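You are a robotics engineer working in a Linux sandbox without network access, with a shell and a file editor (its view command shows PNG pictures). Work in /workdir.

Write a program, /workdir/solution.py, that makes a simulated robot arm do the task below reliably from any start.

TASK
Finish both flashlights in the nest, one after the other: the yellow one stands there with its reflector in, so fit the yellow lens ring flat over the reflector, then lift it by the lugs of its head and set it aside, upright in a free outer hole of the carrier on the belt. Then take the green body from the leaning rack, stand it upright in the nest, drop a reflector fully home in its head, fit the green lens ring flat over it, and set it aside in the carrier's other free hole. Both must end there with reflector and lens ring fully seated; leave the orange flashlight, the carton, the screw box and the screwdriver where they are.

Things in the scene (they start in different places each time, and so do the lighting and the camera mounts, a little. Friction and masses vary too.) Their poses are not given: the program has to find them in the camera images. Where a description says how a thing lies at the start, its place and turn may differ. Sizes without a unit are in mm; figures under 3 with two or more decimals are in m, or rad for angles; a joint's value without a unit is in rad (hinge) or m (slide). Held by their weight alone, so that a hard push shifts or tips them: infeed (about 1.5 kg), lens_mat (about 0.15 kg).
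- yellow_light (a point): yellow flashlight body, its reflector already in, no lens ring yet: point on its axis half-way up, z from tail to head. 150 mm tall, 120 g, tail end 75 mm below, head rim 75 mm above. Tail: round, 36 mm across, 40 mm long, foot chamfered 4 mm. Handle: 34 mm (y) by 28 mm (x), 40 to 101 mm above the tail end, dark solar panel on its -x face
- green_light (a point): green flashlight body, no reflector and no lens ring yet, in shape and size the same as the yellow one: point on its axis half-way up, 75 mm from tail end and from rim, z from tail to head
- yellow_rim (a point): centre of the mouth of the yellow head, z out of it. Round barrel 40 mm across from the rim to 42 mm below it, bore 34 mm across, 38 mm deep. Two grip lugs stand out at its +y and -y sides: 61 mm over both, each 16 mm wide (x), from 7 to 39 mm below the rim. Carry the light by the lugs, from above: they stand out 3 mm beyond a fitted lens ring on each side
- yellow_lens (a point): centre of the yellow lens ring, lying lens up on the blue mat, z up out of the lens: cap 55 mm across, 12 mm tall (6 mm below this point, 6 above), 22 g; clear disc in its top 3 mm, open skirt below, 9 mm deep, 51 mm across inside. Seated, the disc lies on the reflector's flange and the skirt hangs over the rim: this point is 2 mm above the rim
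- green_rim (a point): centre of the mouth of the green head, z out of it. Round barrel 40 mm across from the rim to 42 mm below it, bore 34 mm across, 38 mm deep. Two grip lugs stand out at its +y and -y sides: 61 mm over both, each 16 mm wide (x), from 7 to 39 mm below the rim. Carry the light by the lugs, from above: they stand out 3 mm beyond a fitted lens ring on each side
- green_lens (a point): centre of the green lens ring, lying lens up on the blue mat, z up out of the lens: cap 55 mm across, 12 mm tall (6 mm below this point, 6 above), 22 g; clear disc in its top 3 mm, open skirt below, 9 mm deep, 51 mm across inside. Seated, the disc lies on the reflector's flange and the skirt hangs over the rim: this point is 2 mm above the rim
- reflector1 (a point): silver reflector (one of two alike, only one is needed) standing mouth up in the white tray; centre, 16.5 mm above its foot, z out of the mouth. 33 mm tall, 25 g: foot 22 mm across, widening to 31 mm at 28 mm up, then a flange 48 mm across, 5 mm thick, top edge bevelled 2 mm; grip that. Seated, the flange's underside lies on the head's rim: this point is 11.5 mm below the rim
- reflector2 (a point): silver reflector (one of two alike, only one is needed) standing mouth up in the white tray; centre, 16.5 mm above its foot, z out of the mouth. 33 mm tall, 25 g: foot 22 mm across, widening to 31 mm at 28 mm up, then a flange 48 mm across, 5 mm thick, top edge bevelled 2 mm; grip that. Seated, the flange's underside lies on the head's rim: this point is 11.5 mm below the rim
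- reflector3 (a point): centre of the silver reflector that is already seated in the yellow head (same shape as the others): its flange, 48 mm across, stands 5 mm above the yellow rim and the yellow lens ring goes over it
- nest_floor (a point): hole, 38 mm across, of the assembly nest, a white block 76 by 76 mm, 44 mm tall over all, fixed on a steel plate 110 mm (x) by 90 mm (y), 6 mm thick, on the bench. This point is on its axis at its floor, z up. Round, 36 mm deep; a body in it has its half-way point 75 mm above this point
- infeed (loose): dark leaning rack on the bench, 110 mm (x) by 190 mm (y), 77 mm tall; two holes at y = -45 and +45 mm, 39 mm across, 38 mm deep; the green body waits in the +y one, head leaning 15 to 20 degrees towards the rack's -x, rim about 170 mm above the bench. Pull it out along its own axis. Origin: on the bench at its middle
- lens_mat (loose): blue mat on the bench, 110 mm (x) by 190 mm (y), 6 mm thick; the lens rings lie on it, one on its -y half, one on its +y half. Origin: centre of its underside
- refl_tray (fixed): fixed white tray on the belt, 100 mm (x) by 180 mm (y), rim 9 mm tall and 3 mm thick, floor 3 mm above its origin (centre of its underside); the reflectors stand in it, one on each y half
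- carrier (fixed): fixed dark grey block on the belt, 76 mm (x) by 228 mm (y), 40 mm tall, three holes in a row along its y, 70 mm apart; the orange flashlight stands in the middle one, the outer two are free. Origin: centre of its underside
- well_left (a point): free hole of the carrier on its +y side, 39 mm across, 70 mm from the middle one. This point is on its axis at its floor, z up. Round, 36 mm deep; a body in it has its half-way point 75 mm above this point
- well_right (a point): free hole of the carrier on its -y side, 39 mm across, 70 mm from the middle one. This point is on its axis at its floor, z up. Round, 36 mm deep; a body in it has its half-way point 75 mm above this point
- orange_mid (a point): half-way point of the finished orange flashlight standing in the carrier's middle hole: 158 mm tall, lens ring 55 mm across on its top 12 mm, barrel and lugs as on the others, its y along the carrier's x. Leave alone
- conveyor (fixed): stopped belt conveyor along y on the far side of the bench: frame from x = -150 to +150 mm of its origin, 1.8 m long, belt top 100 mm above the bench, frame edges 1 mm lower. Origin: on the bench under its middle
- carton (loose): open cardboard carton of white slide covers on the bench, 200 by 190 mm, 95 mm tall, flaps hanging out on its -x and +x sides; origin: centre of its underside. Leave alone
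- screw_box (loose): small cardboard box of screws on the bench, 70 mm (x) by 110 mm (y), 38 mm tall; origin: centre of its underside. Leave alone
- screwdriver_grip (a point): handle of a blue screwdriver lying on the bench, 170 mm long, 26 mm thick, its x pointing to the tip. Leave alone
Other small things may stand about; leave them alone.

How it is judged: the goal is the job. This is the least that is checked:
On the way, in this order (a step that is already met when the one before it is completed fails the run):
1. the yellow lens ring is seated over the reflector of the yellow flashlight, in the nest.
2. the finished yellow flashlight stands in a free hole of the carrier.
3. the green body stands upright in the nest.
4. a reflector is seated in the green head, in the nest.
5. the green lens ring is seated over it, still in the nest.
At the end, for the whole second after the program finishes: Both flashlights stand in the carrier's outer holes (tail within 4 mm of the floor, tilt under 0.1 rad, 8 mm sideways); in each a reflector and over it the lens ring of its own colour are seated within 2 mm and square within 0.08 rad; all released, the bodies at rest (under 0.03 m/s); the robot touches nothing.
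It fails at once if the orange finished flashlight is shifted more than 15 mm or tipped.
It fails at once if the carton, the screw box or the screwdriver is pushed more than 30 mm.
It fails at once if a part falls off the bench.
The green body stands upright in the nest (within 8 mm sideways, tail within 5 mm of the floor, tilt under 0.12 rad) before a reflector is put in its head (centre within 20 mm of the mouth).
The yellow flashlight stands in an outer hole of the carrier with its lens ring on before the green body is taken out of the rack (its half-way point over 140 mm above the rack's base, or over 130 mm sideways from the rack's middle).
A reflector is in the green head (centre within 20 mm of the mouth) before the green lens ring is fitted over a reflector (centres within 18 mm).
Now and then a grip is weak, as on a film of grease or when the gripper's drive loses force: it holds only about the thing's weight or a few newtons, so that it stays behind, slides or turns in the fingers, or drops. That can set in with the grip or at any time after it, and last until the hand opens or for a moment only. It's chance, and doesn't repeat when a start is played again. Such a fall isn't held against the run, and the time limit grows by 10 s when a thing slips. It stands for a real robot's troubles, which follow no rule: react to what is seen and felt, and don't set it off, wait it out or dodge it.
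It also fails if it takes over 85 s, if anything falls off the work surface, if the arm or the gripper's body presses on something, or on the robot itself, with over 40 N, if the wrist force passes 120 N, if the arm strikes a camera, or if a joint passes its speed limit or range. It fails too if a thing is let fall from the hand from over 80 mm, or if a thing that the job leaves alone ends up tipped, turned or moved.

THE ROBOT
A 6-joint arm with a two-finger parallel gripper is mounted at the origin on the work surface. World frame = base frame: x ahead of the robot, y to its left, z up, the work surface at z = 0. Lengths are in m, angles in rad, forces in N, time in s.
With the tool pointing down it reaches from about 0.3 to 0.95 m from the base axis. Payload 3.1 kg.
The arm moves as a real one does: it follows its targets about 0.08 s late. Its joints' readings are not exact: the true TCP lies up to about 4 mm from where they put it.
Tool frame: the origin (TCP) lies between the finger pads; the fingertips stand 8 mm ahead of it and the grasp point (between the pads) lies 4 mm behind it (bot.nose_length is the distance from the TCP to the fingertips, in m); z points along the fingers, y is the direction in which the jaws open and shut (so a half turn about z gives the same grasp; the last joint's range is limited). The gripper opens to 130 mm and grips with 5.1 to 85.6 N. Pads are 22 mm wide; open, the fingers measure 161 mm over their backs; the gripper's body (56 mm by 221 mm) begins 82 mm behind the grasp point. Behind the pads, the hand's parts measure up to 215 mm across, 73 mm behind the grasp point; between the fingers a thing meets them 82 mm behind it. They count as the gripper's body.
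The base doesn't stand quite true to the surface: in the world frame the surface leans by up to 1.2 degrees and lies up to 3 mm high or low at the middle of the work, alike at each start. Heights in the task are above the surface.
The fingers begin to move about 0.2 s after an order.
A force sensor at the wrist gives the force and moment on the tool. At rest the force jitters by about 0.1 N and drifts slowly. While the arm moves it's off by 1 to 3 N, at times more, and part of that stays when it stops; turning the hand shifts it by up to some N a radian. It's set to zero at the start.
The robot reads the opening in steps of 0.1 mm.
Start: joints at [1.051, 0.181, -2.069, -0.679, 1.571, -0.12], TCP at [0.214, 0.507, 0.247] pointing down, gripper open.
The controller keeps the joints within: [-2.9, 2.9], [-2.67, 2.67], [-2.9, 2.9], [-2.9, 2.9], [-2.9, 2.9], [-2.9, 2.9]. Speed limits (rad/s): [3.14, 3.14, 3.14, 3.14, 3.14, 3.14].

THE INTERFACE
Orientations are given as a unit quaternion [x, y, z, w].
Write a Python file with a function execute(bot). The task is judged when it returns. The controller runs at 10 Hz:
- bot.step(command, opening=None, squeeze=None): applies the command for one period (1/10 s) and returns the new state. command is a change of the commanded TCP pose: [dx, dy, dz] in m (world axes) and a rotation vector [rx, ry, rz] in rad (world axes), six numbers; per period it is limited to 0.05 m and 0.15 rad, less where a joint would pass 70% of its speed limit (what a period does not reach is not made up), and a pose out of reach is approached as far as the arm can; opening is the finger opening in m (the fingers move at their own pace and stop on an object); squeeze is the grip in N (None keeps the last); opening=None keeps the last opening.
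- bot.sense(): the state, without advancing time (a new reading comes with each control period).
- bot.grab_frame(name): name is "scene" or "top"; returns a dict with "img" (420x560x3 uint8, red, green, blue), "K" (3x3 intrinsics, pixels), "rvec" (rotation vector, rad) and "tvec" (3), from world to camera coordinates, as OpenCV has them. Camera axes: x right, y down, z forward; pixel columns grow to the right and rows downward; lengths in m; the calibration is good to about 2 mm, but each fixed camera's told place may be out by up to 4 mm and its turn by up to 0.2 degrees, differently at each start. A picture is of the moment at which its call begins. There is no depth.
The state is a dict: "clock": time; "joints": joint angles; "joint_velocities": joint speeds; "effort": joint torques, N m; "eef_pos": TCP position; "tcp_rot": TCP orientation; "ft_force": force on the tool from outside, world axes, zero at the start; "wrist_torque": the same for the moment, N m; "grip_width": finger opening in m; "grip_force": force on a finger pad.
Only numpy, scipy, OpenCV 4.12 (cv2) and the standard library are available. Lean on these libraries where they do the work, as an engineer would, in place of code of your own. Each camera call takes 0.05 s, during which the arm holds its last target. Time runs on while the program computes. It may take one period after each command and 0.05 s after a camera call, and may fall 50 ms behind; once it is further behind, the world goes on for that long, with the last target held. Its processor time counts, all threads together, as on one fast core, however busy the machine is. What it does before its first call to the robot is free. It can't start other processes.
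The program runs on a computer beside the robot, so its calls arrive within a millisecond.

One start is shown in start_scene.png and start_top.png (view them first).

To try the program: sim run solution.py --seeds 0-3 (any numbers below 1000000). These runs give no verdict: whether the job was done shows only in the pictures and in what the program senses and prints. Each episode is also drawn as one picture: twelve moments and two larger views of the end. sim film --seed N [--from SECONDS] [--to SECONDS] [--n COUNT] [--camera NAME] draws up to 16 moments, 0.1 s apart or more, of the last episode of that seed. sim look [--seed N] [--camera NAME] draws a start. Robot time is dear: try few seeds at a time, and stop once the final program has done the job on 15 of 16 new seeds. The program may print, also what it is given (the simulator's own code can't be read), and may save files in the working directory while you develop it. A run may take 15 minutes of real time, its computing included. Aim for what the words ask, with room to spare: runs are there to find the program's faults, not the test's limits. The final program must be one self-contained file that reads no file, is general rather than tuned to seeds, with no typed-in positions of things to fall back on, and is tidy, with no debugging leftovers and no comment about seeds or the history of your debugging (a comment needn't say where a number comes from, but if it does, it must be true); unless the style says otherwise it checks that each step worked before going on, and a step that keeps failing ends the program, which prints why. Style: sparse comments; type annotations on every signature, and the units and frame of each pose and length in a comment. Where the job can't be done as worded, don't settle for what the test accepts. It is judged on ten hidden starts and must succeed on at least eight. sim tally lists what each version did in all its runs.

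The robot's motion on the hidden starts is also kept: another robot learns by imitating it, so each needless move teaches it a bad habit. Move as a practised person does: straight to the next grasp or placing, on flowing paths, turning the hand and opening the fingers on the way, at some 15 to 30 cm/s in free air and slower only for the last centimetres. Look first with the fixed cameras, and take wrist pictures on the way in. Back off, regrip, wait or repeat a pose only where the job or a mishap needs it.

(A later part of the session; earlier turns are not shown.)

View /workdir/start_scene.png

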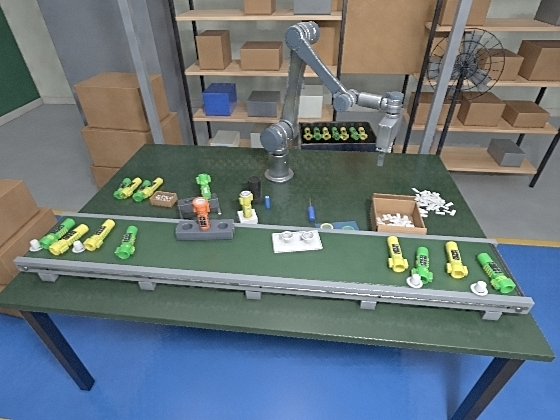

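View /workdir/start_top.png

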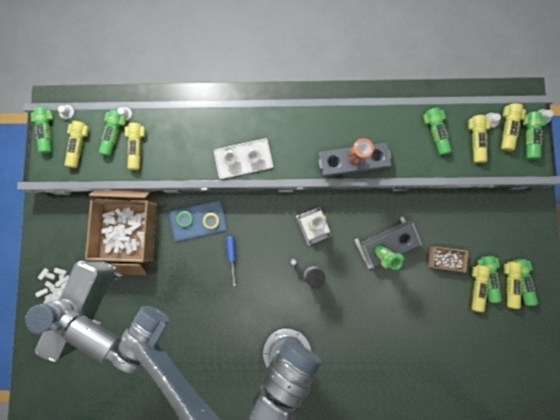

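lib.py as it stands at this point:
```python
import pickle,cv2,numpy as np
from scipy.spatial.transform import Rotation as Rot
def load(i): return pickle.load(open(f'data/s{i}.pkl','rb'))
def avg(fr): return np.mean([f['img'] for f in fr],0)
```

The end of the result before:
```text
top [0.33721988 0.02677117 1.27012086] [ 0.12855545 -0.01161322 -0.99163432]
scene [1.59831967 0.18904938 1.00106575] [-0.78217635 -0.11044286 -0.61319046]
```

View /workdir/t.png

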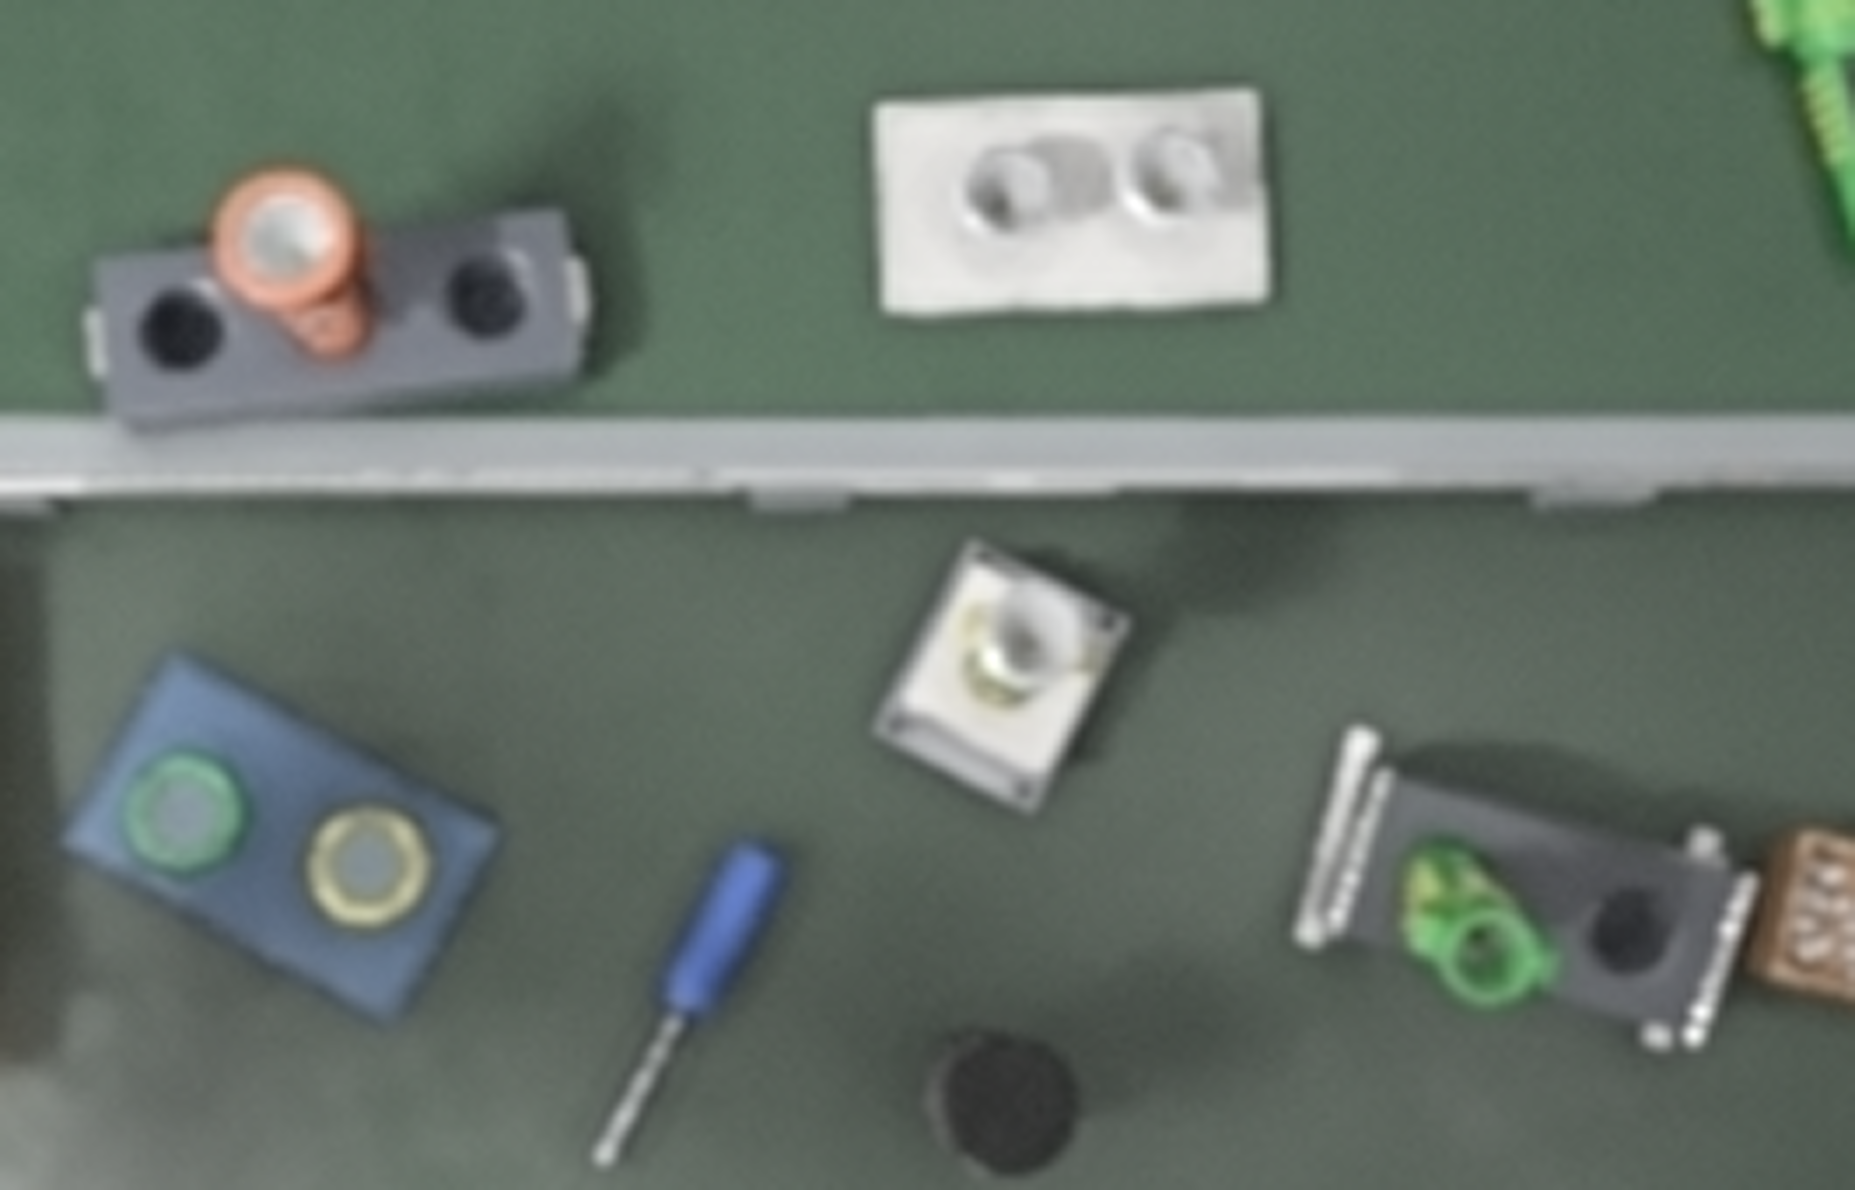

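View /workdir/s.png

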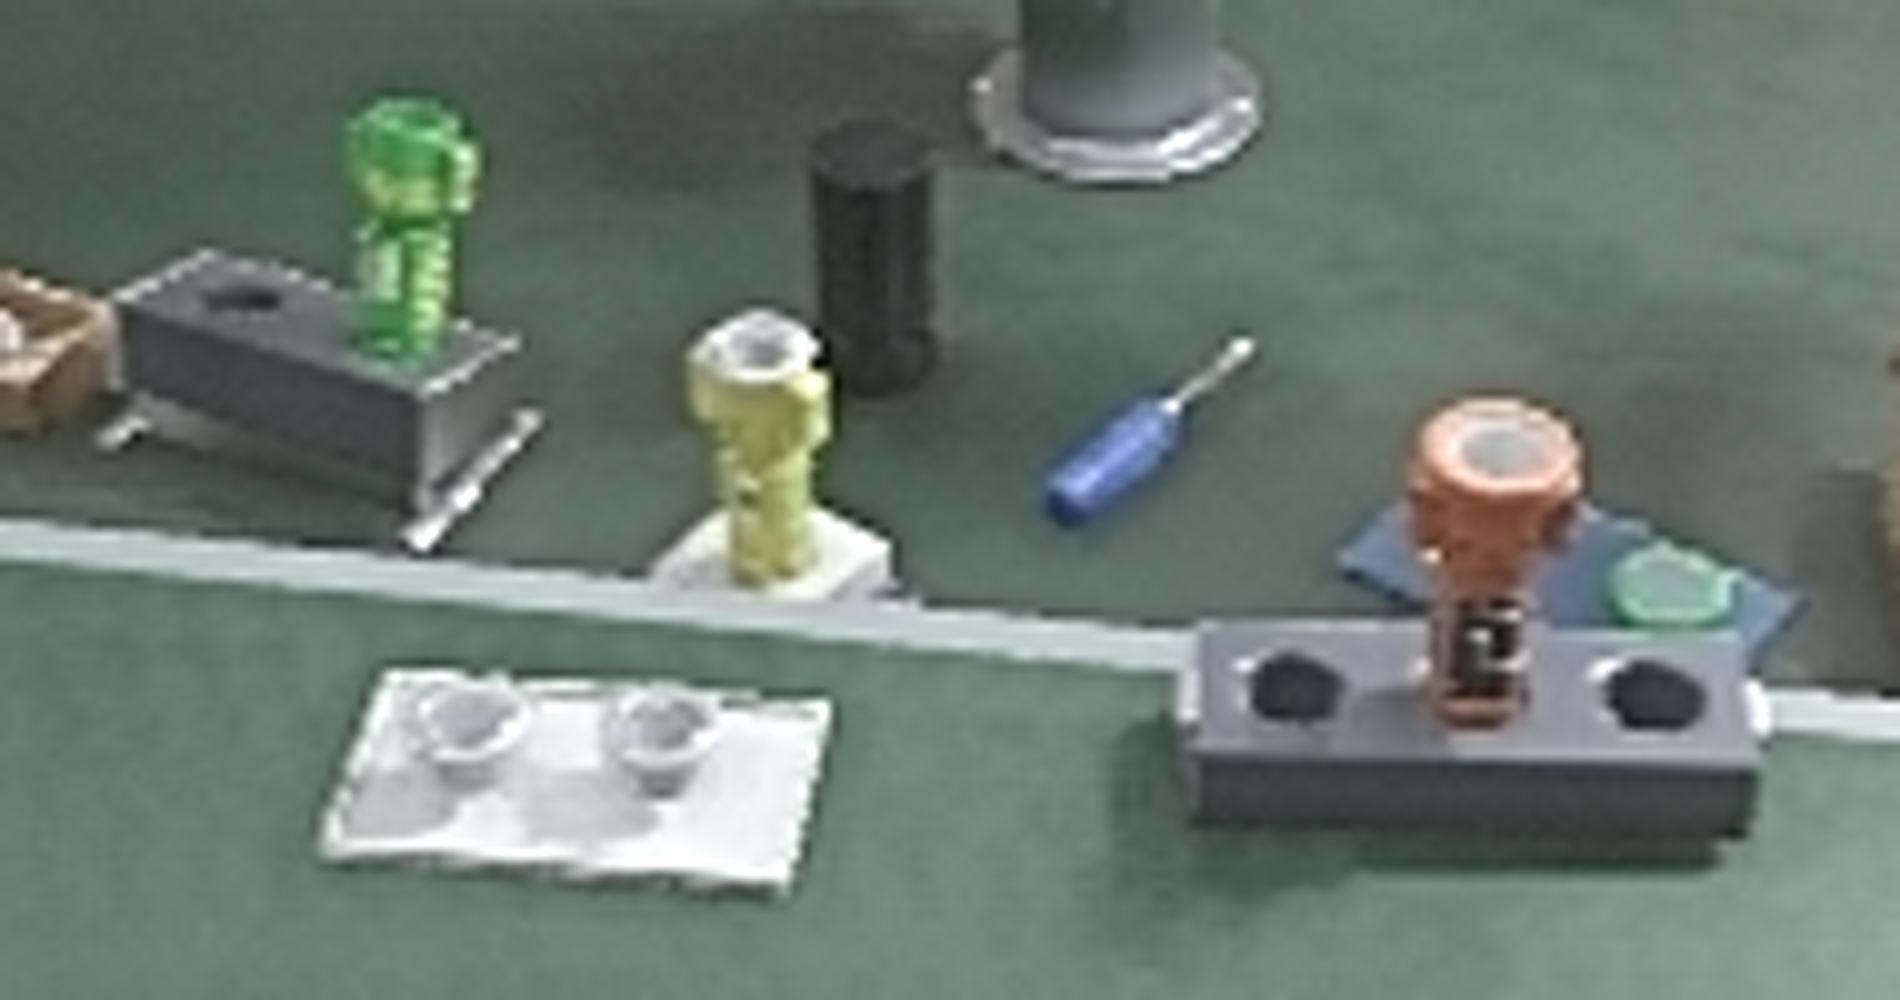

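```bash
cd /workdir; cat >> lib.py <<'E'
def proj(f,P):
    R=Rot.from_rotvec(f['rvec']).as_matrix();c=np.asarray(P,float)@R.T+f['tvec'];u=c@f['K'].T
    return u[...,:2]/u[...,2:]
def back(f,uv,z):
    R=Rot.from_rotvec(f['rvec']).as_matrix();C=-R.T@f['tvec'];d=R.T@np.linalg.inv(f['K'])@np.r_[uv,1]
    return C+d*(z-C[2])/d[2]
E
python3 - <<'E'
from lib import *
d=load(0);f=d['top'][0]
for n,uv,z in [('gring',(191,236),.018),('yring',(217,243),.018),('nest',(311,211),.16),('green',(377,256),.17),('orange',(206,154),.26),('r1',(309,147),.136),('cyl',(309,277),.12),('free',(220,290),0),('free',(370,300),0),('free',(260,210),0),('free',(370,210),0),('belt',(270,130),.1),('belt',(160,125),.1),('belt',(390,150),.1),('convedge',(280,190),.1)]:
    print(n,back(f,uv,z).round(3))
E
```

```text
gring [0.402 0.307 0.018]
yring [0.377 0.217 0.018]
nest [ 0.47  -0.095  0.16 ]
green [ 0.33  -0.292  0.17 ]
orange [0.625 0.216 0.26 ]
r1 [ 0.683 -0.095  0.136]
cyl [ 0.266 -0.089  0.12 ]
free [0.216 0.207 0.   ]
free [ 0.179 -0.311  0.   ]
free [0.494 0.069 0.   ]
free [ 0.492 -0.323  0.   ]
belt [0.753 0.032 0.1  ]
belt [0.771 0.402 0.1  ]
belt [ 0.683 -0.371  0.1  ]
convedge [ 0.548 -0.     0.1  ]
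```

```bash
cd /workdir; cat > ex1.py <<'E'
import numpy as np, pickle
from scipy.spatial.transform import Rotation as Rot
def down(yaw): return Rot.from_euler('z',yaw)*Rot.from_euler('x',np.pi)
def execute(bot):
    s=bot.sense(); log=[]; shots=[]
    C={'p':s['eef_pos'].copy(),'R':Rot.from_quat(s['tcp_rot'])}
    def step(p,R,o=None,q=None):
        s=bot.step(np.r_[p-C['p'],(R*C['R'].inv()).as_rotvec()],o,q);C['p']=p.copy();C['R']=R
        log.append(dict(s,cp=p.copy(),cR=R.as_quat()));return s
    def go(p,yaw,o=None,v=.25):
        p=np.array(p,float);p0=C['p'];R0=C['R'];rv=(down(yaw)*R0.inv()).as_rotvec()
        n=int(max(np.linalg.norm(p-p0)/v,np.linalg.norm(rv)/.8)*10*1.3)+2
        for i in range(1,n+1):
            a=i/n;a=a*a*(3-2*a);s=step(p0+a*(p-p0),Rot.from_rotvec(a*rv)*R0,o)
        return s
    def hold(n,o=None):
        for i in range(n): s=step(C['p'],C['R'],o)
        return s
    def shot():
        s=hold(4);shots.append({'state':s,'top':[bot.grab_frame('top')],'scene':[bot.grab_frame('scene')]})
        print('shot',(s['eef_pos']-C['p']).round(4),(Rot.from_quat(s['tcp_rot'])*C['R'].inv()).as_rotvec().round(4),s['ft_force'].round(2))
    def touch(x,y,z,yaw=0):
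        go([x,y,.3],yaw,0.02);go([x,y,z+.028],yaw);s=hold(3);f0=s['ft_force'];out=[]
        for i in range(45):
            s=step(C['p']-[0,0,.001],C['R']);f=s['ft_force']-f0
            if f[2]>1: out.append((round(C['p'][2],4),round(s['eef_pos'][2],4),round(f[2],1)))
            if f[2]>12:break
        s=hold(3);print('touch',x,y,np.array(out).tolist(),s['eef_pos'].round(4),(s['ft_force']-f0).round(1))
        go([x,y,.3],yaw)
    shot()
    go([.3,.35,.3],0,.075);go([.377,.217,.06],0);shot()
    go([.377,.217,.3],0);go([.47,-.095,.2],0);shot();go([.47,-.095,.2],np.pi/2);shot()
    go([.47,-.095,.33],np.pi/2);go([.63,.146,.33],np.pi/2);shot()
    go([.683,-.095,.33],0);go([.683,-.095,.18],0);shot();go([.683,-.095,.3],0)
    touch(.753,.032,.1);touch(.683,-.371,.1);touch(.45,-.33,0);touch(.44,.07,0);touch(.27,.22,0);go([.6,.42,.35],0);touch(.73,.38,.1)
    pickle.dump((log,shots),open('data/ex1.pkl','wb'))
E
sim run ex1.py --seeds 0; python3 - <<'E'
from lib import *
log,sh=pickle.load(open('data/ex1.pkl','rb'))
T=[];S=[]
for s in sh:
    p=s['state']['eef_pos']
    for n,L,h,k in(('top',T,.1,4),('scene',S,.08,5)):
        f=s[n][0];u=proj(f,p+[0,0,h]);w=600/k/2
        M=np.array([[k,0,300-k*u[0]],[0,k,300-k*u[1]]]);im=cv2.warpAffine(f['img'][...,::-1].copy(),M,(600,600),flags=cv2.INTER_CUBIC)
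        q=M@np.r_[proj(f,p),1];cv2.circle(im,tuple(q.astype(int)),3,(0,0,255),-1);L.append(im)
cv2.imwrite('t.png',np.vstack([np.hstack(T[:3]),np.hstack(T[3:])]));cv2.imwrite('s.png',np.vstack([np.hstack(S[:3]),np.hstack(S[3:])]))
E
```

View /workdir/t.png

View /workdir/s.png

```text
seed 0: ran (70.8 s)
  peaks (forces smoothed over 0.04 s; joint_speed as a share of its limit): {'wrist_N': 28.82, 'joint_speed': 0.64}
  printed:
    shot [0. 0. 0.] [ 0.0001 -0.     -0.    ] [-0.03 -0.06  0.38]
    shot [0.0027 0.0012 0.0048] [-0.0036 -0.0109 -0.001 ] [ 3.89 -3.67 -0.01]
    shot [0.0023 0.0014 0.0046] [-0.0035 -0.0103 -0.0015] [ 3.81 -3.73  0.28]
    shot [0.0025 0.0016 0.0045] [ 0.0103 -0.0032 -0.0013] [-2.29  0.14 -0.07]
    shot [ 0.0028 -0.0006  0.0046] [ 0.0078 -0.0037 -0.005 ] [-1.69 -0.74  0.15]
    shot [0.0025 0.0012 0.0046] [-0.0034 -0.0105 -0.0022] [ 4.   -3.65  0.21]
    touch 0.753 0.032 [[0.096, 0.1015, 3.2], [0.095, 0.1014, 11.2], [0.094, 0.1013, 17.1]] [0.7556 0.0336 0.1013] [-17.5  -0.1  19.1]
    touch 0.683 -0.371 [[0.1, 0.1056, 2.5], [0.099, 0.1055, 11.3], [0.098, 0.1054, 16.0]] [ 0.6857 -0.3696  0.1054] [-13.7   8.2  18.1]
    touch 0.45 -0.33 [[0.002, 0.0076, 12.3]] [ 0.4524 -0.3285  0.0076] [-6.7  5.7 14.2]
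    touch 0.44 0.07 [[-0.001, 0.0045, 9.0], [-0.002, 0.0044, 22.4]] [0.4424 0.0717 0.0044] [-11.7  -1.3  25.7]
    touch 0.27 0.22 [[-0.001, 0.005, 15.3]] [0.2734 0.2225 0.005 ] [-4.8 -3.5 17.6]
    touch 0.73 0.38 [[0.093, 0.0985, 3.2], [0.092, 0.0984, 7.0], [0.091, 0.0983, 12.5]] [0.7335 0.3826 0.0983] [-10.8  -5.2  13.9]
seed 0 drawn, picture: /workdir/pics/film_15_0.png
1 run
```

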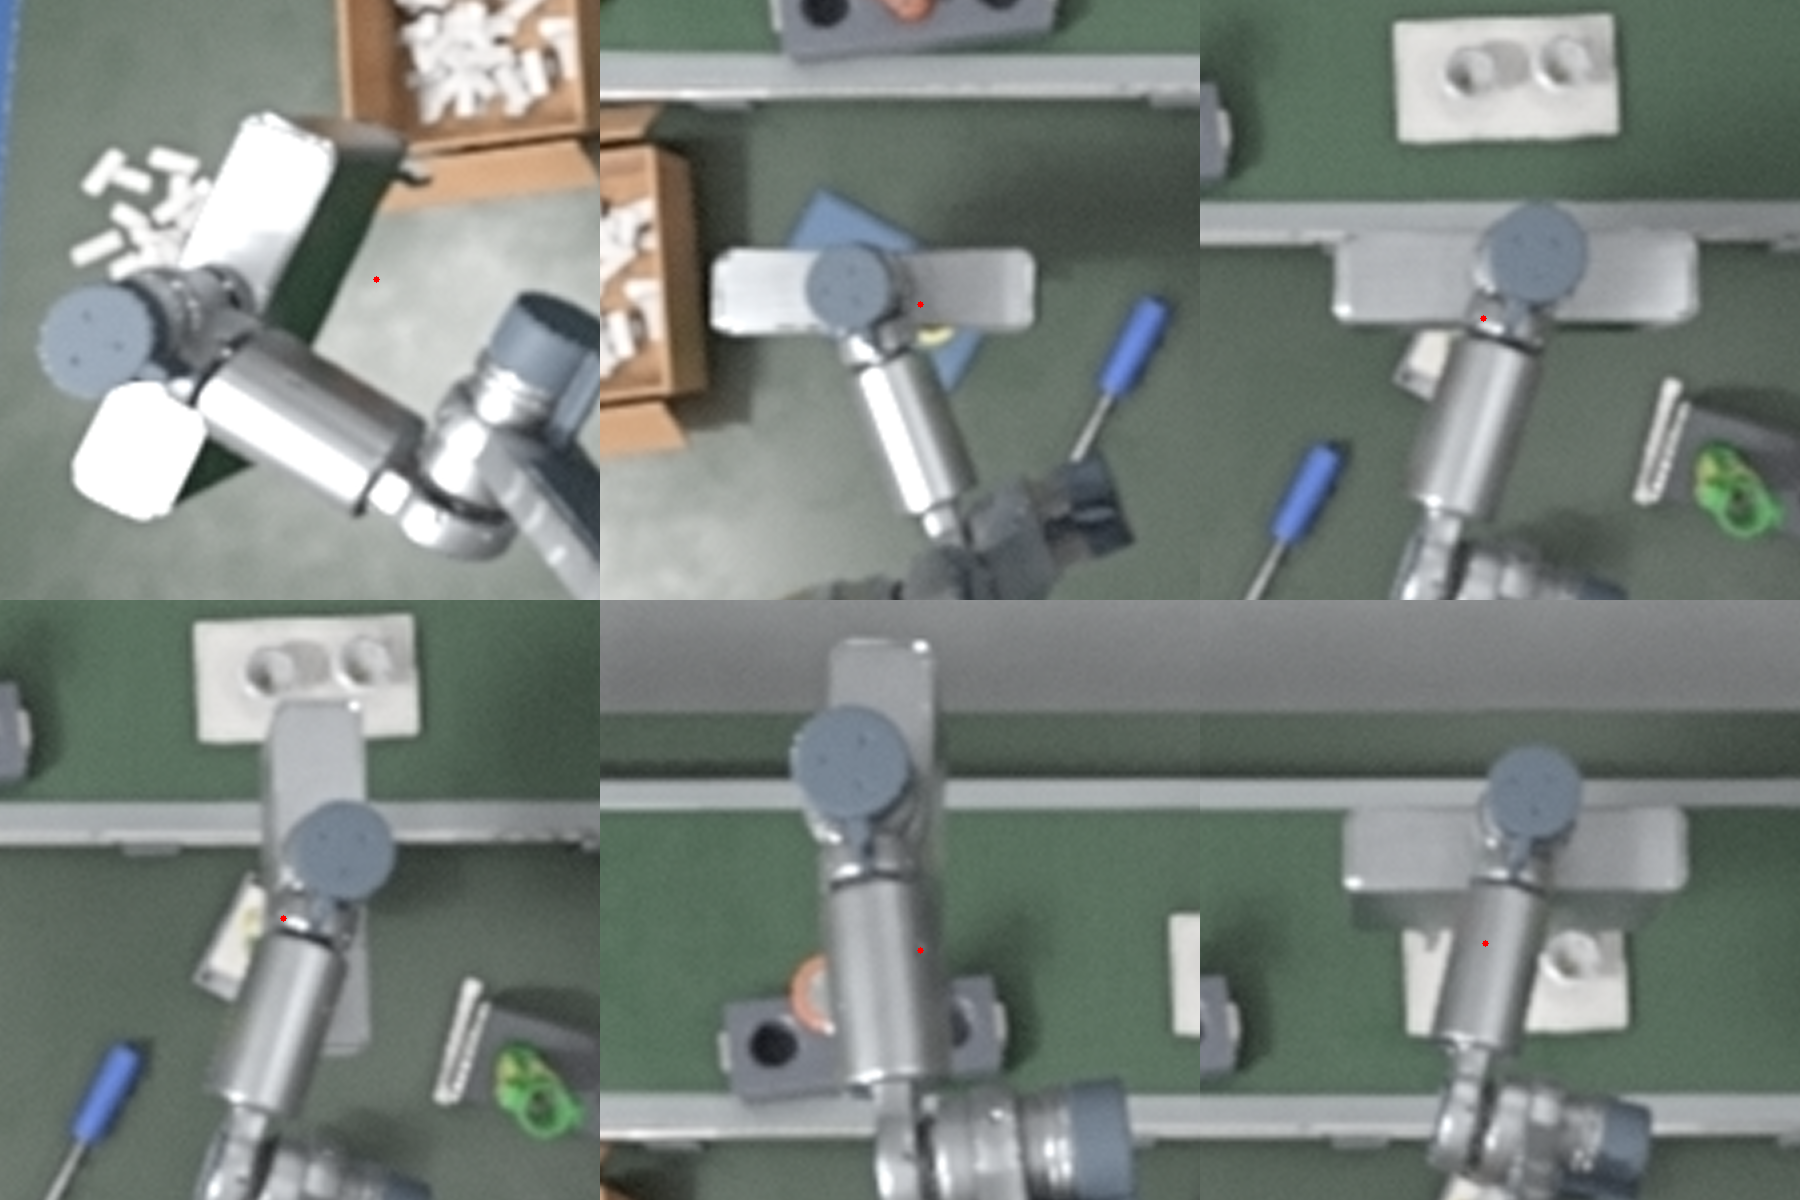

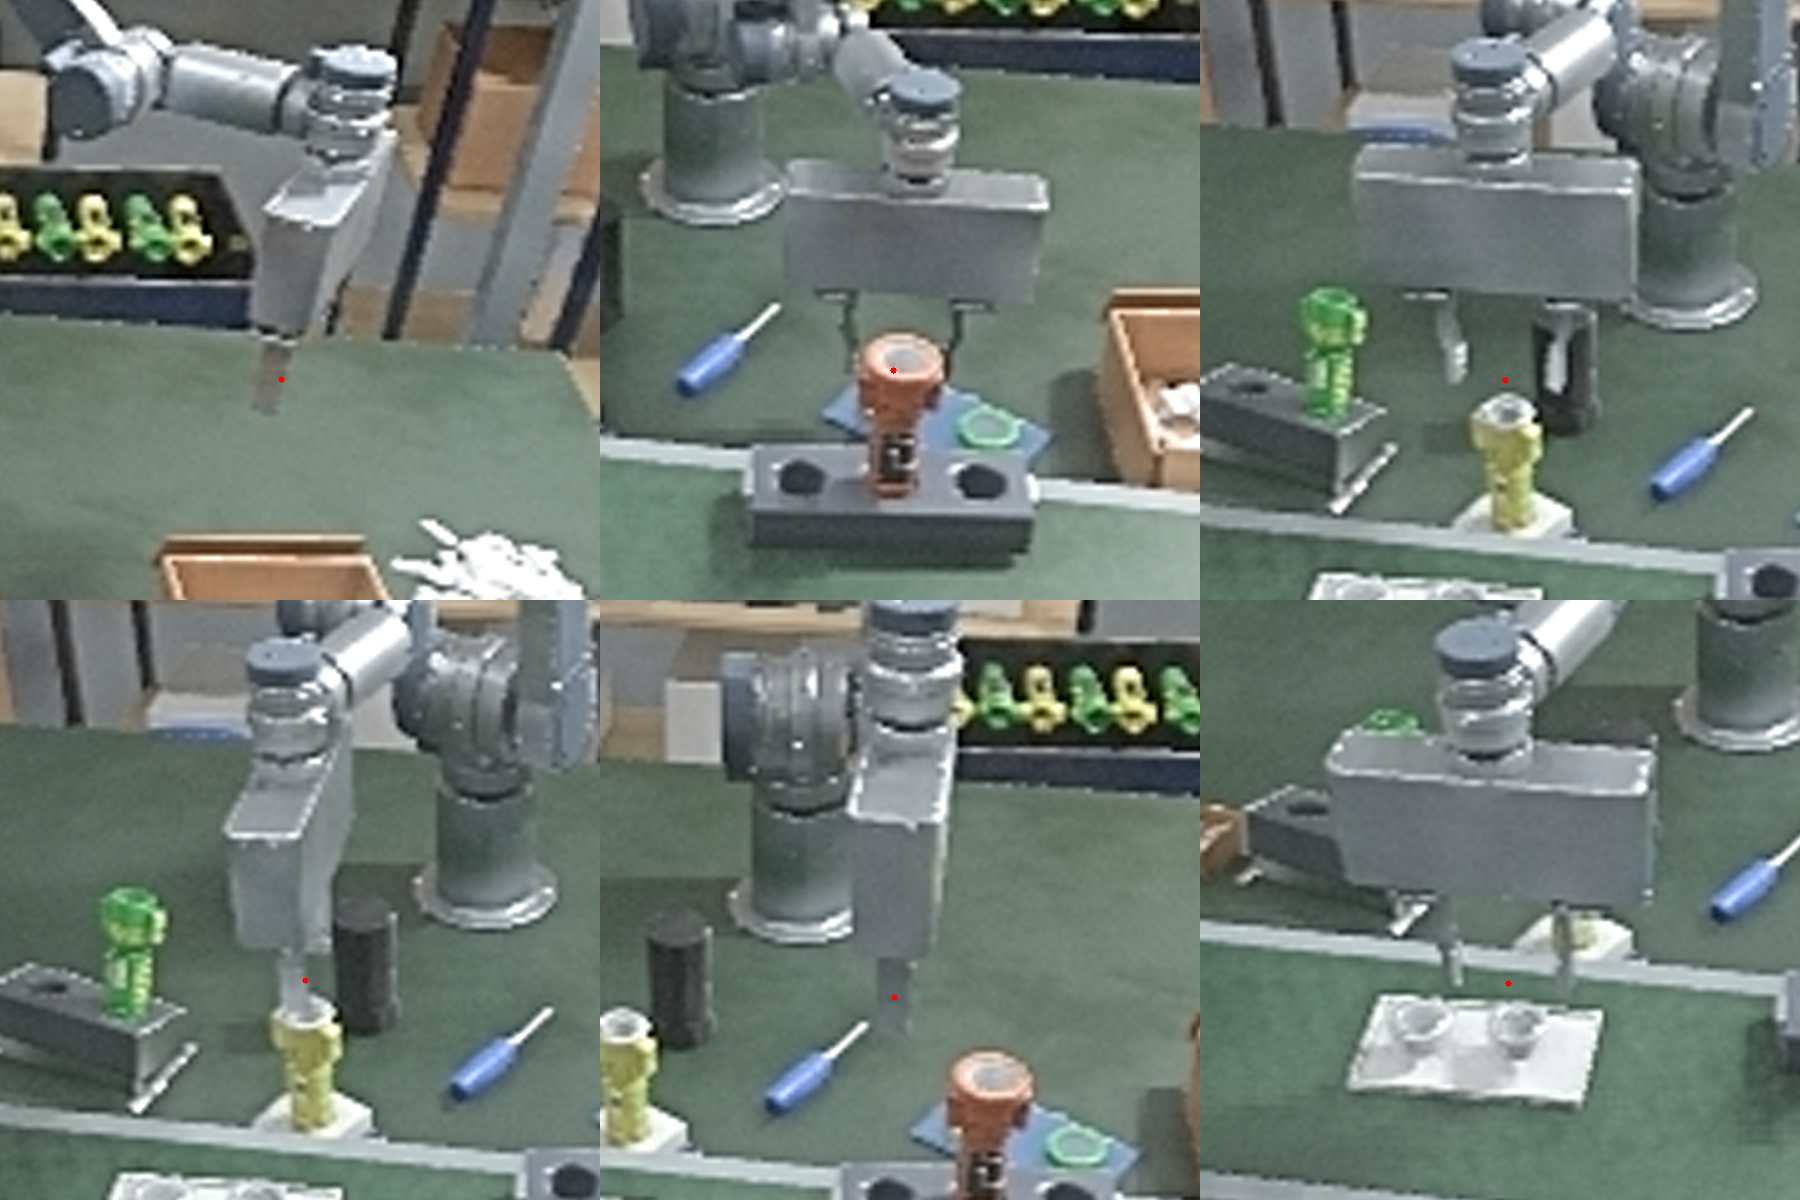

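```bash
cd /workdir; python3 - <<'E'
from lib import *
from scipy.optimize import least_squares, minimize
from scipy.ndimage import map_coordinates
np.set_printoptions(suppress=True,linewidth=200,precision=4)
log,sh=pickle.load(open('data/ex1.pkl','rb'))
for l in log[:48]: print(round(l['clock'],2),l['cp'],(l['eef_pos']-l['cp'])*1000,l['ft_force'].round(1),round(l['grip_width'],4))
P=np.array([[.7556,.0336,.0016],[.6857,-.3696,.0057],[.4524,-.3285,.0077],[.4424,.0717,.0046],[.2734,.2225,.0051],[.7335,.3826,-.0014]]);P[:,2]-=.008
A=np.c_[np.ones(6),P[:,:2]];c=np.linalg.lstsq(A,P[:,2],rcond=None)[0];print(c,(A@c-P[:,2])*1000)
# straightness of far belt edge
for sd in (0,3):
  d=load(sd);g=avg(d['top']).mean(2);f=d['top'][0]
  for y0,y1,sg in((70,100,-1),(168,190,1)):
    pts=[]
    for u in range(40,530,6):
        c=g[y0:y1,u-2:u+3].mean(1);e=sg*np.diff(c);k=np.argmax(e[1:-1])+1
        pts.append((u,y0+k+.5+.5*(e[k-1]-e[k+1])/(e[k-1]-2*e[k]+e[k+1])))
    pts=np.array(pts);x=(pts[:,0]-280)/250
    r=least_squares(lambda c:np.polyval(c,x)-pts[:,1],[0,0,np.median(pts[:,1])],loss='cauchy',f_scale=.3);print(r.x,np.median(abs(r.fun)))
E
```

```text
0.1 [0.2117 0.505  0.2419] [-0.0058 -0.0107 -0.0199] [ 0.  -0.2 -0.1] 0.1304
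0.2 [0.2117 0.505  0.2419] [-0.0019 -0.0021 -0.006 ] [-0.2 -0.  -0.2] 0.1304
0.3 [0.2117 0.505  0.2419] [0.0047 0.0131 0.0201] [-0.1 -0.1  0.2] 0.1304
0.4 [0.2117 0.505  0.2419] [0.0095 0.0209 0.0357] [-0.  -0.1  0.4] 0.1304
0.6 [0.2122 0.504  0.2423] [-0.6183  1.0288 -0.2894] [-0.2 -0.2 -0.5] 0.1304
0.7 [0.2139 0.5011 0.2434] [-0.6926  3.3065  0.7835] [-0.6  0.3 -0.1] 0.1304
0.8 [0.2166 0.4964 0.2451] [-0.1518  5.4707  2.5529] [-0.1  0.5  0.2] 0.1118
0.9 [0.2201 0.4903 0.2474] [-0.3722  6.2272  2.6841] [ 0.1 -0.1 -0.1] 0.0842
1.0 [0.2243 0.4829 0.2502] [-0.7409  7.0396  2.5312] [ 0.5  0.2 -0.4] 0.0761
1.1 [0.2292 0.4743 0.2534] [-1.0905  7.7663  2.3215] [ 0.8 -0.  -0.2] 0.0751
1.2 [0.2346 0.4648 0.257 ] [-1.3959  8.3768  2.1397] [ 1.7  0.4 -0.3] 0.075
1.3 [0.2404 0.4547 0.2608] [-1.6338  8.857   2.0052] [ 0.7 -0.4 -0.1] 0.075
1.4 [0.2464 0.444  0.2648] [-1.7977  9.2048  1.9209] [ 1.8  0.4 -0.2] 0.075
1.5 [0.2527 0.4331 0.2689] [-1.8899  9.4152  1.8807] [ 2.3 -0.1  0. ] 0.075
1.6 [0.259 0.422 0.273] [-1.9127  9.4921  1.8899] [ 2.5 -0.4  0.1] 0.075
1.7 [0.2652 0.411  0.2771] [-1.8601  9.4339  1.9502] [ 2.7 -1.5  0. ] 0.075
1.8 [0.2713 0.4004 0.2811] [-1.7333  9.2385  2.0535] [ 2.6 -1.6 -0.1] 0.075
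1.9 [0.2771 0.3902 0.2849] [-1.5344  8.9087  2.2076] [ 3.6 -2.3  0.2] 0.075
2.0 [0.2825 0.3807 0.2885] [-1.256   8.4379  2.4059] [ 3.3 -2.5  0.2] 0.075
2.1 [0.2874 0.3722 0.2917] [-0.8667  7.8029  2.6546] [ 3.4 -2.8  0.5] 0.075
2.2 [0.2916 0.3647 0.2945] [-0.3569  6.989   2.9451] [ 3.  -3.1  0.2] 0.075
2.3 [0.2951 0.3586 0.2968] [0.3592 5.9361 3.2896] [ 3.7 -2.7  0.5] 0.075
2.4 [0.2977 0.354  0.2985] [1.4415 4.4555 3.6595] [ 3.9 -3.4 -0.2] 0.075
2.5 [0.2994 0.351  0.2996] [2.8629 2.3378 4.0294] [ 4.2 -4.   0.1] 0.075
2.6 [0.3  0.35 0.3 ] [3.1628 1.3473 4.4484] [ 4.  -4.   0.1] 0.075
2.7 [0.3009 0.3485 0.2973] [1.6913 2.043  6.073 ] [ 3.9 -3.4 -0.4] 0.075
2.8 [0.3033 0.3443 0.2897] [-0.9356  5.3696 10.2352] [ 3.4 -3.1  0.8] 0.075
2.9 [0.3071 0.3377 0.2779] [-1.5849  6.9283 13.0556] [ 4.3 -3.8  0.9] 0.075
3.0 [0.312  0.3292 0.2625] [-2.2146  8.227  15.3007] [ 3.6 -4.4  0.8] 0.075
3.1 [0.3179 0.3192 0.2443] [-2.6854  9.313  17.1386] [ 4.5 -2.7  0.8] 0.075
3.2 [0.3244 0.3079 0.2241] [-3.0119 10.143  18.5076] [ 3.7 -3.8  0.3] 0.075
3.3 [0.3313 0.2959 0.2024] [-3.1927 10.7064 19.4064] [ 4.1 -3.8 -0.1] 0.075
3.4 [0.3385 0.2835 0.18  ] [-3.2341 10.9914 19.8423] [ 3.5 -3.9  0.7] 0.075
3.5 [0.3457 0.2711 0.1576] [-3.15   10.9942 19.8102] [ 4.6 -3.2 -0.4] 0.075
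3.6 [0.3526 0.2591 0.1359] [-2.9427 10.7009 19.3193] [ 3.4 -3.7 -0.8] 0.075
3.7 [0.3591 0.2478 0.1157] [-2.5531  9.9882 18.3542] [ 4.  -4.1  0.2] 0.075
3.8 [0.365  0.2378 0.0975] [-1.9688  8.9071 16.9165] [ 4.2 -4.   0.3] 0.075
3.9 [0.3699 0.2293 0.0821] [-0.6657  6.5036 15.0025] [ 4.4 -4.2 -1. ] 0.075
4.0 [0.3737 0.2227 0.0703] [ 0.0835  4.743  12.6075] [ 3.3 -3.3 -0.4] 0.075
4.1 [0.3761 0.2185 0.0627] [0.8748 3.059  9.736 ] [ 4.  -4.3 -0.3] 0.075
4.2 [0.377 0.217 0.06 ] [1.8069 1.3513 6.4279] [ 3.9 -4.  -0.1] 0.075
4.3 [0.377 0.217 0.06 ] [2.5411 0.8084 4.7662] [ 4.  -3.8 -0.2] 0.075
4.4 [0.377 0.217 0.06 ] [2.7454 1.0982 4.8978] [ 3.6 -3.7  0. ] 0.075
4.5 [0.377 0.217 0.06 ] [2.733  1.1982 4.8947] [ 3.9 -3.8  0. ] 0.075
4.6 [0.377 0.217 0.06 ] [2.6778 1.2434 4.8031] [ 3.9 -3.7 -0. ] 0.075
4.8 [0.377  0.217  0.0635] [2.3322 1.1571 1.8371] [ 3.8 -3.8 -0.4] 0.075
4.9 [0.377  0.217  0.0733] [ 0.6226  0.5876 -3.4117] [ 3.7 -4.  -0.7] 0.075
5.0 [0.377  0.217  0.0883] [ 0.635   0.6172 -7.1085] [ 4.1 -4.  -0.6] 0.075
[ 0.0019 -0.0108 -0.0085] [-0.1257 -0.0303  0.1346 -0.0737 -0.0385  0.1336]
[-0.0491 -0.5715 83.3699] 0.04873644918922082
[ -0.0979  -0.9485 179.43  ] 0.11774296018947439
[-0.1737  4.6785 79.0532] 0.10170185060145798
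[ -0.0201   5.1775 174.9577] 0.14293936909301408
```

```bash
cd /workdir; cat > hand.py <<'E'
from lib import *
from scipy.optimize import minimize
from scipy.ndimage import map_coordinates
np.set_printoptions(suppress=True,linewidth=200,precision=2)
log,sh=pickle.load(open('data/ex1.pkl','rb'))
def prep(f):
    im=cv2.resize(f['img'].astype(np.float32),None,fx=3,fy=3,interpolation=cv2.INTER_CUBIC)
    f['g']=cv2.GaussianBlur(im,(0,0),1.)
def samp(f,uv):
    m=(uv*3+1).astype(np.float32);return cv2.remap(f['g'],m[None,:,0],m[None,:,1],cv2.INTER_LINEAR)[0]
def score(f,P,T,o):
    a=proj(f,P)+o;t=proj(f,P+T*1e-3)+o-a;t/=np.linalg.norm(t,axis=1)[:,None];n=t[:,::-1]*[1,-1]
    e=np.linalg.norm(samp(f,a+.5*n)-samp(f,a-.5*n),axis=1);return np.mean(e/(e+40))
def circ(r,z,n=48):
    a=np.arange(n)*2*np.pi/n;return np.c_[r*np.cos(a),r*np.sin(a),np.full(n,z)],np.c_[-np.sin(a),np.cos(a),0*a]
def rect(w,l,z):
    P=[];T=[]
    for s in(-1,1):
        for y in np.r_[np.linspace(.045,l-.012,12),-np.linspace(.045,l-.012,12)]:P.append([s*w,y,z]);T.append([0,1,0])
        for x in np.linspace(-w+.012,w-.012,12):P.append([x,s*l,z]);T.append([1,0,0])
    return np.array(P),np.array(T,float)
def fit(s,n,mod):
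    f=s[n][0];R=Rot.from_quat(s['state']['tcp_rot']);P=R.apply(mod[0])+s['state']['eef_pos'];T=R.apply(mod[1])
    g=np.arange(-3,3.1,.5);b=max(((score(f,P,T,np.array([u,v])),u,v) for u in g for v in g))
    r=minimize(lambda o:-score(f,P,T,o),b[1:],method='Nelder-Mead',options=dict(xatol=.01,initial_simplex=np.array(b[1:])+[[0,0],[.2,0],[0,.2]]));return -r.fun,r.x
for s in sh:
    for n in('top','scene'):prep(s[n][0])
if __name__=='__main__':
  for n in('top','scene'):
    for h in np.arange(.17,.215,.005):
        r=[fit(s,n,rect(.028,.1105,-h)) for s in sh];print(n,'body',round(h,3),round(np.mean([a for a,b in r]),3),np.array([b for a,b in r]).T.ravel())
    for h in np.arange(.27,.32,.005):
        for rr in(.029,.031):
            r=[fit(s,n,circ(rr,-h)) for s in sh];print(n,'cap',round(h,3),rr,round(np.mean([a for a,b in r]),3),np.array([b for a,b in r]).T.ravel())
E
python3 hand.py
```

```text
top body 0.17 0.395 [-5.59 -0.7  -0.32  1.34 -1.6  -0.51 -2.51 -2.23 -2.69 -1.62  3.17 -3.96]
top body 0.175 0.406 [-4.68 -3.35 -0.64  0.83 -1.12 -0.54 -2.33 -2.16 -2.45 -3.62 -3.31 -3.24]
top body 0.18 0.416 [-3.42 -1.65 -0.86  0.47 -0.95 -0.2  -2.4  -2.07 -2.22 -2.5  -3.84 -3.51]
top body 0.185 0.438 [-3.6  -1.35 -0.98  0.15 -0.58  0.17  0.1  -2.   -1.95 -2.06 -2.71 -2.78]
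top body 0.19 0.452 [-2.34 -1.04 -0.16 -0.14 -0.3  -0.07 -0.12 -1.97 -1.64 -1.63 -3.21 -2.13]
top body 0.195 0.46 [-0.85 -0.7  -0.44 -0.56  0.03 -0.24 -0.95 -1.88 -1.4  -1.4  -2.06 -1.44]
top body 0.2 0.47 [ 0.71 -0.41 -0.73 -0.88  0.27 -0.53 -2.35 -1.88 -1.11 -1.08 -0.87 -0.82]
top body 0.205 0.474 [ 2.14 -0.08 -1.07 -1.15  0.64 -0.68 -2.76 -1.85 -0.83 -0.65  0.31 -0.06]
top body 0.21 0.472 [ 3.51  0.21 -1.38 -1.48  0.82 -0.95 -3.15 -1.79 -0.55 -0.22  1.54  0.73]
top cap 0.27 0.029 0.355 [-2.62 -1.98  0.61 -0.03 -1.55  0.25 -2.89 -1.03 -2.01 -2.25 -5.67 -4.05]
top cap 0.27 0.031 0.335 [-4.18 -0.63  0.14 -0.65 -1.33  0.59 -1.59 -1.53 -2.85 -1.39 -3.74 -2.71]
top cap 0.275 0.029 0.372 [-4.12 -0.46  0.22 -0.36 -1.16 -0.05 -0.81 -3.02 -1.6  -1.84 -4.37 -3.27]
top cap 0.275 0.031 0.334 [-2.58 -0.23 -0.21 -1.06 -0.99  0.15 -2.1  -1.47 -2.47 -1.07 -2.53 -2.09]
top cap 0.28 0.029 0.372 [-2.83 -0.11 -0.17 -0.77 -0.77 -0.77 -2.38 -2.97 -1.26 -1.46 -3.25 -1.95]
top cap 0.28 0.031 0.333 [-0.69  1.45 -0.95 -1.38 -0.57 -0.61 -2.11 -1.64 -2.06 -0.62 -1.41 -0.25]
top cap 0.285 0.029 0.368 [-1.18 -0.2  -0.64 -1.16 -0.42 -1.04 -2.81 -0.18 -0.98 -1.07 -2.04 -1.09]
top cap 0.285 0.031 0.331 [ 1.04  1.86 -1.41 -2.11 -0.13 -0.93 -2.52 -1.59 -2.37  0.09 -0.26  0.63]
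top cap 0.29 0.029 0.362 [ 0.51  0.17 -0.98 -1.53 -0.06 -1.38 -3.26 -0.12 -0.69 -0.74 -0.89 -0.29]
top cap 0.29 0.031 0.332 [ 2.76  2.04 -2.47 -2.46  0.32 -1.14 -3.07 -1.14 -0.54  0.43  0.85  1.49]
top cap 0.295 0.029 0.353 [ 2.63  0.55 -1.34 -1.95  0.13 -1.64 -2.69 -0.08 -0.34 -0.34  0.74  0.6 ]
top cap 0.295 0.031 0.318 [ 2.69  2.4  -2.84 -2.77  0.75 -1.53 -0.48 -1.04 -0.21  0.88  2.03  2.39]
top cap 0.3 0.029 0.345 [ 4.35  0.96 -2.   -2.49  0.57 -1.11 -3.16 -0.02 -1.1   0.08  1.84  2.44]
top cap 0.3 0.031 0.315 [ 2.81  2.8  -3.27 -3.16  1.01 -1.86 -1.01 -1.    0.1   1.25  3.36  3.45]
top cap 0.305 0.029 0.34 [ 6.    2.56 -2.08 -2.75  0.64 -2.03 -5.25 -1.49  0.15  0.6   3.29  2.36]
top cap 0.305 0.031 0.299 [ 5.26  3.26 -3.76 -3.52 -1.35 -1.38 -1.09 -0.94  0.63  1.66  2.87  2.9 ]
top cap 0.31 0.029 0.328 [ 7.9   2.74 -2.53 -3.19  2.49 -2.26 -5.84 -1.29  0.42  0.96  2.2   3.3 ]
top cap 0.31 0.031 0.275 [-3.46  3.66 -3.81 -3.86 -0.93 -3.78  3.28 -0.89  1.41  2.08  3.97  2.07]
top cap 0.315 0.029 0.29 [-0.27  3.06 -3.03 -3.78  2.95 -2.12  2.28 -1.11  0.07  1.87  3.22  5.16]
top cap 0.315 0.031 0.269 [-2.07  4.94 -4.15 -4.24 -0.65 -4.08  2.49 -1.55  1.77  2.53  4.82  2.85]
scene body 0.17 0.378 [-1.49  0.46  0.97 -1.87  0.43 -0.62 -0.08  1.28  0.7  -3.09  3.05  2.41]
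scene body 0.175 0.38 [ 0.6   0.37  0.93 -2.06  0.97 -3.14 -2.81  2.28  1.8  -3.34 -0.74  3.47]
scene body 0.18 0.531 [ 1.43  1.25  0.95 -1.54  1.48 -0.21 -4.65 -3.76  2.94 -2.46 -3.87 -4.59]
scene body 0.185 0.585 [ 1.2   0.63  0.04 -0.85  0.52 -0.14 -3.57 -2.82 -3.1  -3.41 -2.6  -3.3 ]
scene body 0.19 0.591 [ 0.93  0.45  0.13 -0.71  0.48 -0.03 -2.46 -1.78 -1.94 -2.2  -1.96 -2.08]
scene body 0.195 0.593 [ 0.65  0.35  0.18 -0.62  0.42  0.07 -1.36 -0.77 -0.78 -0.98 -0.58 -0.84]
scene body 0.2 0.594 [ 0.4   0.24  0.27 -0.5   0.35  0.23 -0.24  0.24  0.4   0.2   0.84  0.4 ]
scene body 0.205 0.595 [ 0.12  0.14  0.36 -0.43  0.32  0.37  0.89  1.27  1.58  1.36  2.52  1.62]
scene body 0.21 0.588 [-0.13  0.05  0.46 -0.29  0.55  0.45  2.03  2.3   2.76  2.6   3.03  2.87]
scene cap 0.27 0.029 0.518 [-1.   -0.68  3.74  0.08 -0.56  2.57 -2.5   0.68 -0.77 -2.05 -2.81  2.11]
scene cap 0.27 0.031 0.536 [-1.46 -0.23  3.71  1.75 -0.26  1.34  2.71  0.69 -0.26  3.67 -2.92  2.9 ]
scene cap 0.275 0.029 0.516 [ 0.51  0.56  0.5   0.17 -0.59  2.31 -1.01  1.88  1.5  -0.81 -1.23  3.02]
scene cap 0.275 0.031 0.521 [ 0.31 -0.37  3.64  3.61 -0.32  2.7  -0.32  1.77  0.86  0.9  -1.35  0.19]
scene cap 0.28 0.029 0.618 [ 1.02  0.56  0.42  0.55 -0.69  1.04 -3.75 -3.1  -3.35 -3.37  0.35 -3.5 ]
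scene cap 0.28 0.031 0.607 [ 0.54  0.01  1.31  1.21 -0.36  1.05 -3.87 -2.99 -3.3  -3.09  0.24 -3.46]
scene cap 0.285 0.029 0.617 [ 0.65  0.43  0.5   0.62 -0.61  1.15 -2.57 -2.   -2.08 -2.1   1.95 -2.14]
scene cap 0.285 0.031 0.606 [ 0.36  0.34  1.38  1.29 -0.43  1.11 -2.66 -2.1  -2.04 -1.85  1.84 -2.12]
scene cap 0.29 0.029 0.61 [ 0.39  0.31  0.56  0.75 -1.28  1.27 -1.34 -0.91 -0.79 -0.83 -0.81 -0.76]
scene cap 0.29 0.031 0.605 [-0.04 -0.2   1.43  1.4  -1.2   1.28 -1.44 -0.79 -0.77 -0.58  3.32 -0.74]
scene cap 0.295 0.029 0.609 [ 0.11  0.23  0.59  0.82 -1.37  1.38 -0.1   0.19  0.48  0.45  0.83  0.6 ]
scene cap 0.295 0.031 0.597 [-0.23  0.12  1.49  1.48 -0.81  1.34  0.11  0.13  0.51  0.7   0.32  0.63]
scene cap 0.3 0.029 0.608 [-0.17  0.13  1.3   0.92 -1.47  1.47  1.13  1.29  1.81  1.74  2.48  1.98]
scene cap 0.3 0.031 0.597 [-0.64 -0.43  2.07  1.59 -0.82  1.45  1.02  1.42  1.95  1.99  2.01  2.04]
scene cap 0.305 0.029 0.606 [-0.5   0.01  1.38  1.   -2.03  1.6   2.36  2.41  3.1   3.03  4.08  3.38]
scene cap 0.305 0.031 0.597 [-1.01 -0.5   1.63  1.7  -1.16  2.16  2.25  2.54  3.11  3.26  3.99  3.44]
scene cap 0.31 0.029 0.588 [-0.89 -0.12  6.09  1.11 -1.58  1.72  3.8   3.53 -2.04  4.32  5.77  4.78]
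scene cap 0.31 0.031 0.536 [-1.31 -0.79  4.68  1.17 -2.23  1.69  3.48  3.58 -2.09 -2.63  5.92  4.83]
scene cap 0.315 0.029 0.388 [-1.64  1.61  5.23  3.48 -3.23  2.91  2.55 -2.13 -0.61  0.88  1.72 -2.97]
scene cap 0.315 0.031 0.44 [-1.63  1.53  4.77  1.45 -2.47  2.04  4.74 -3.02 -0.76 -1.26  1.31 -2.48]
```

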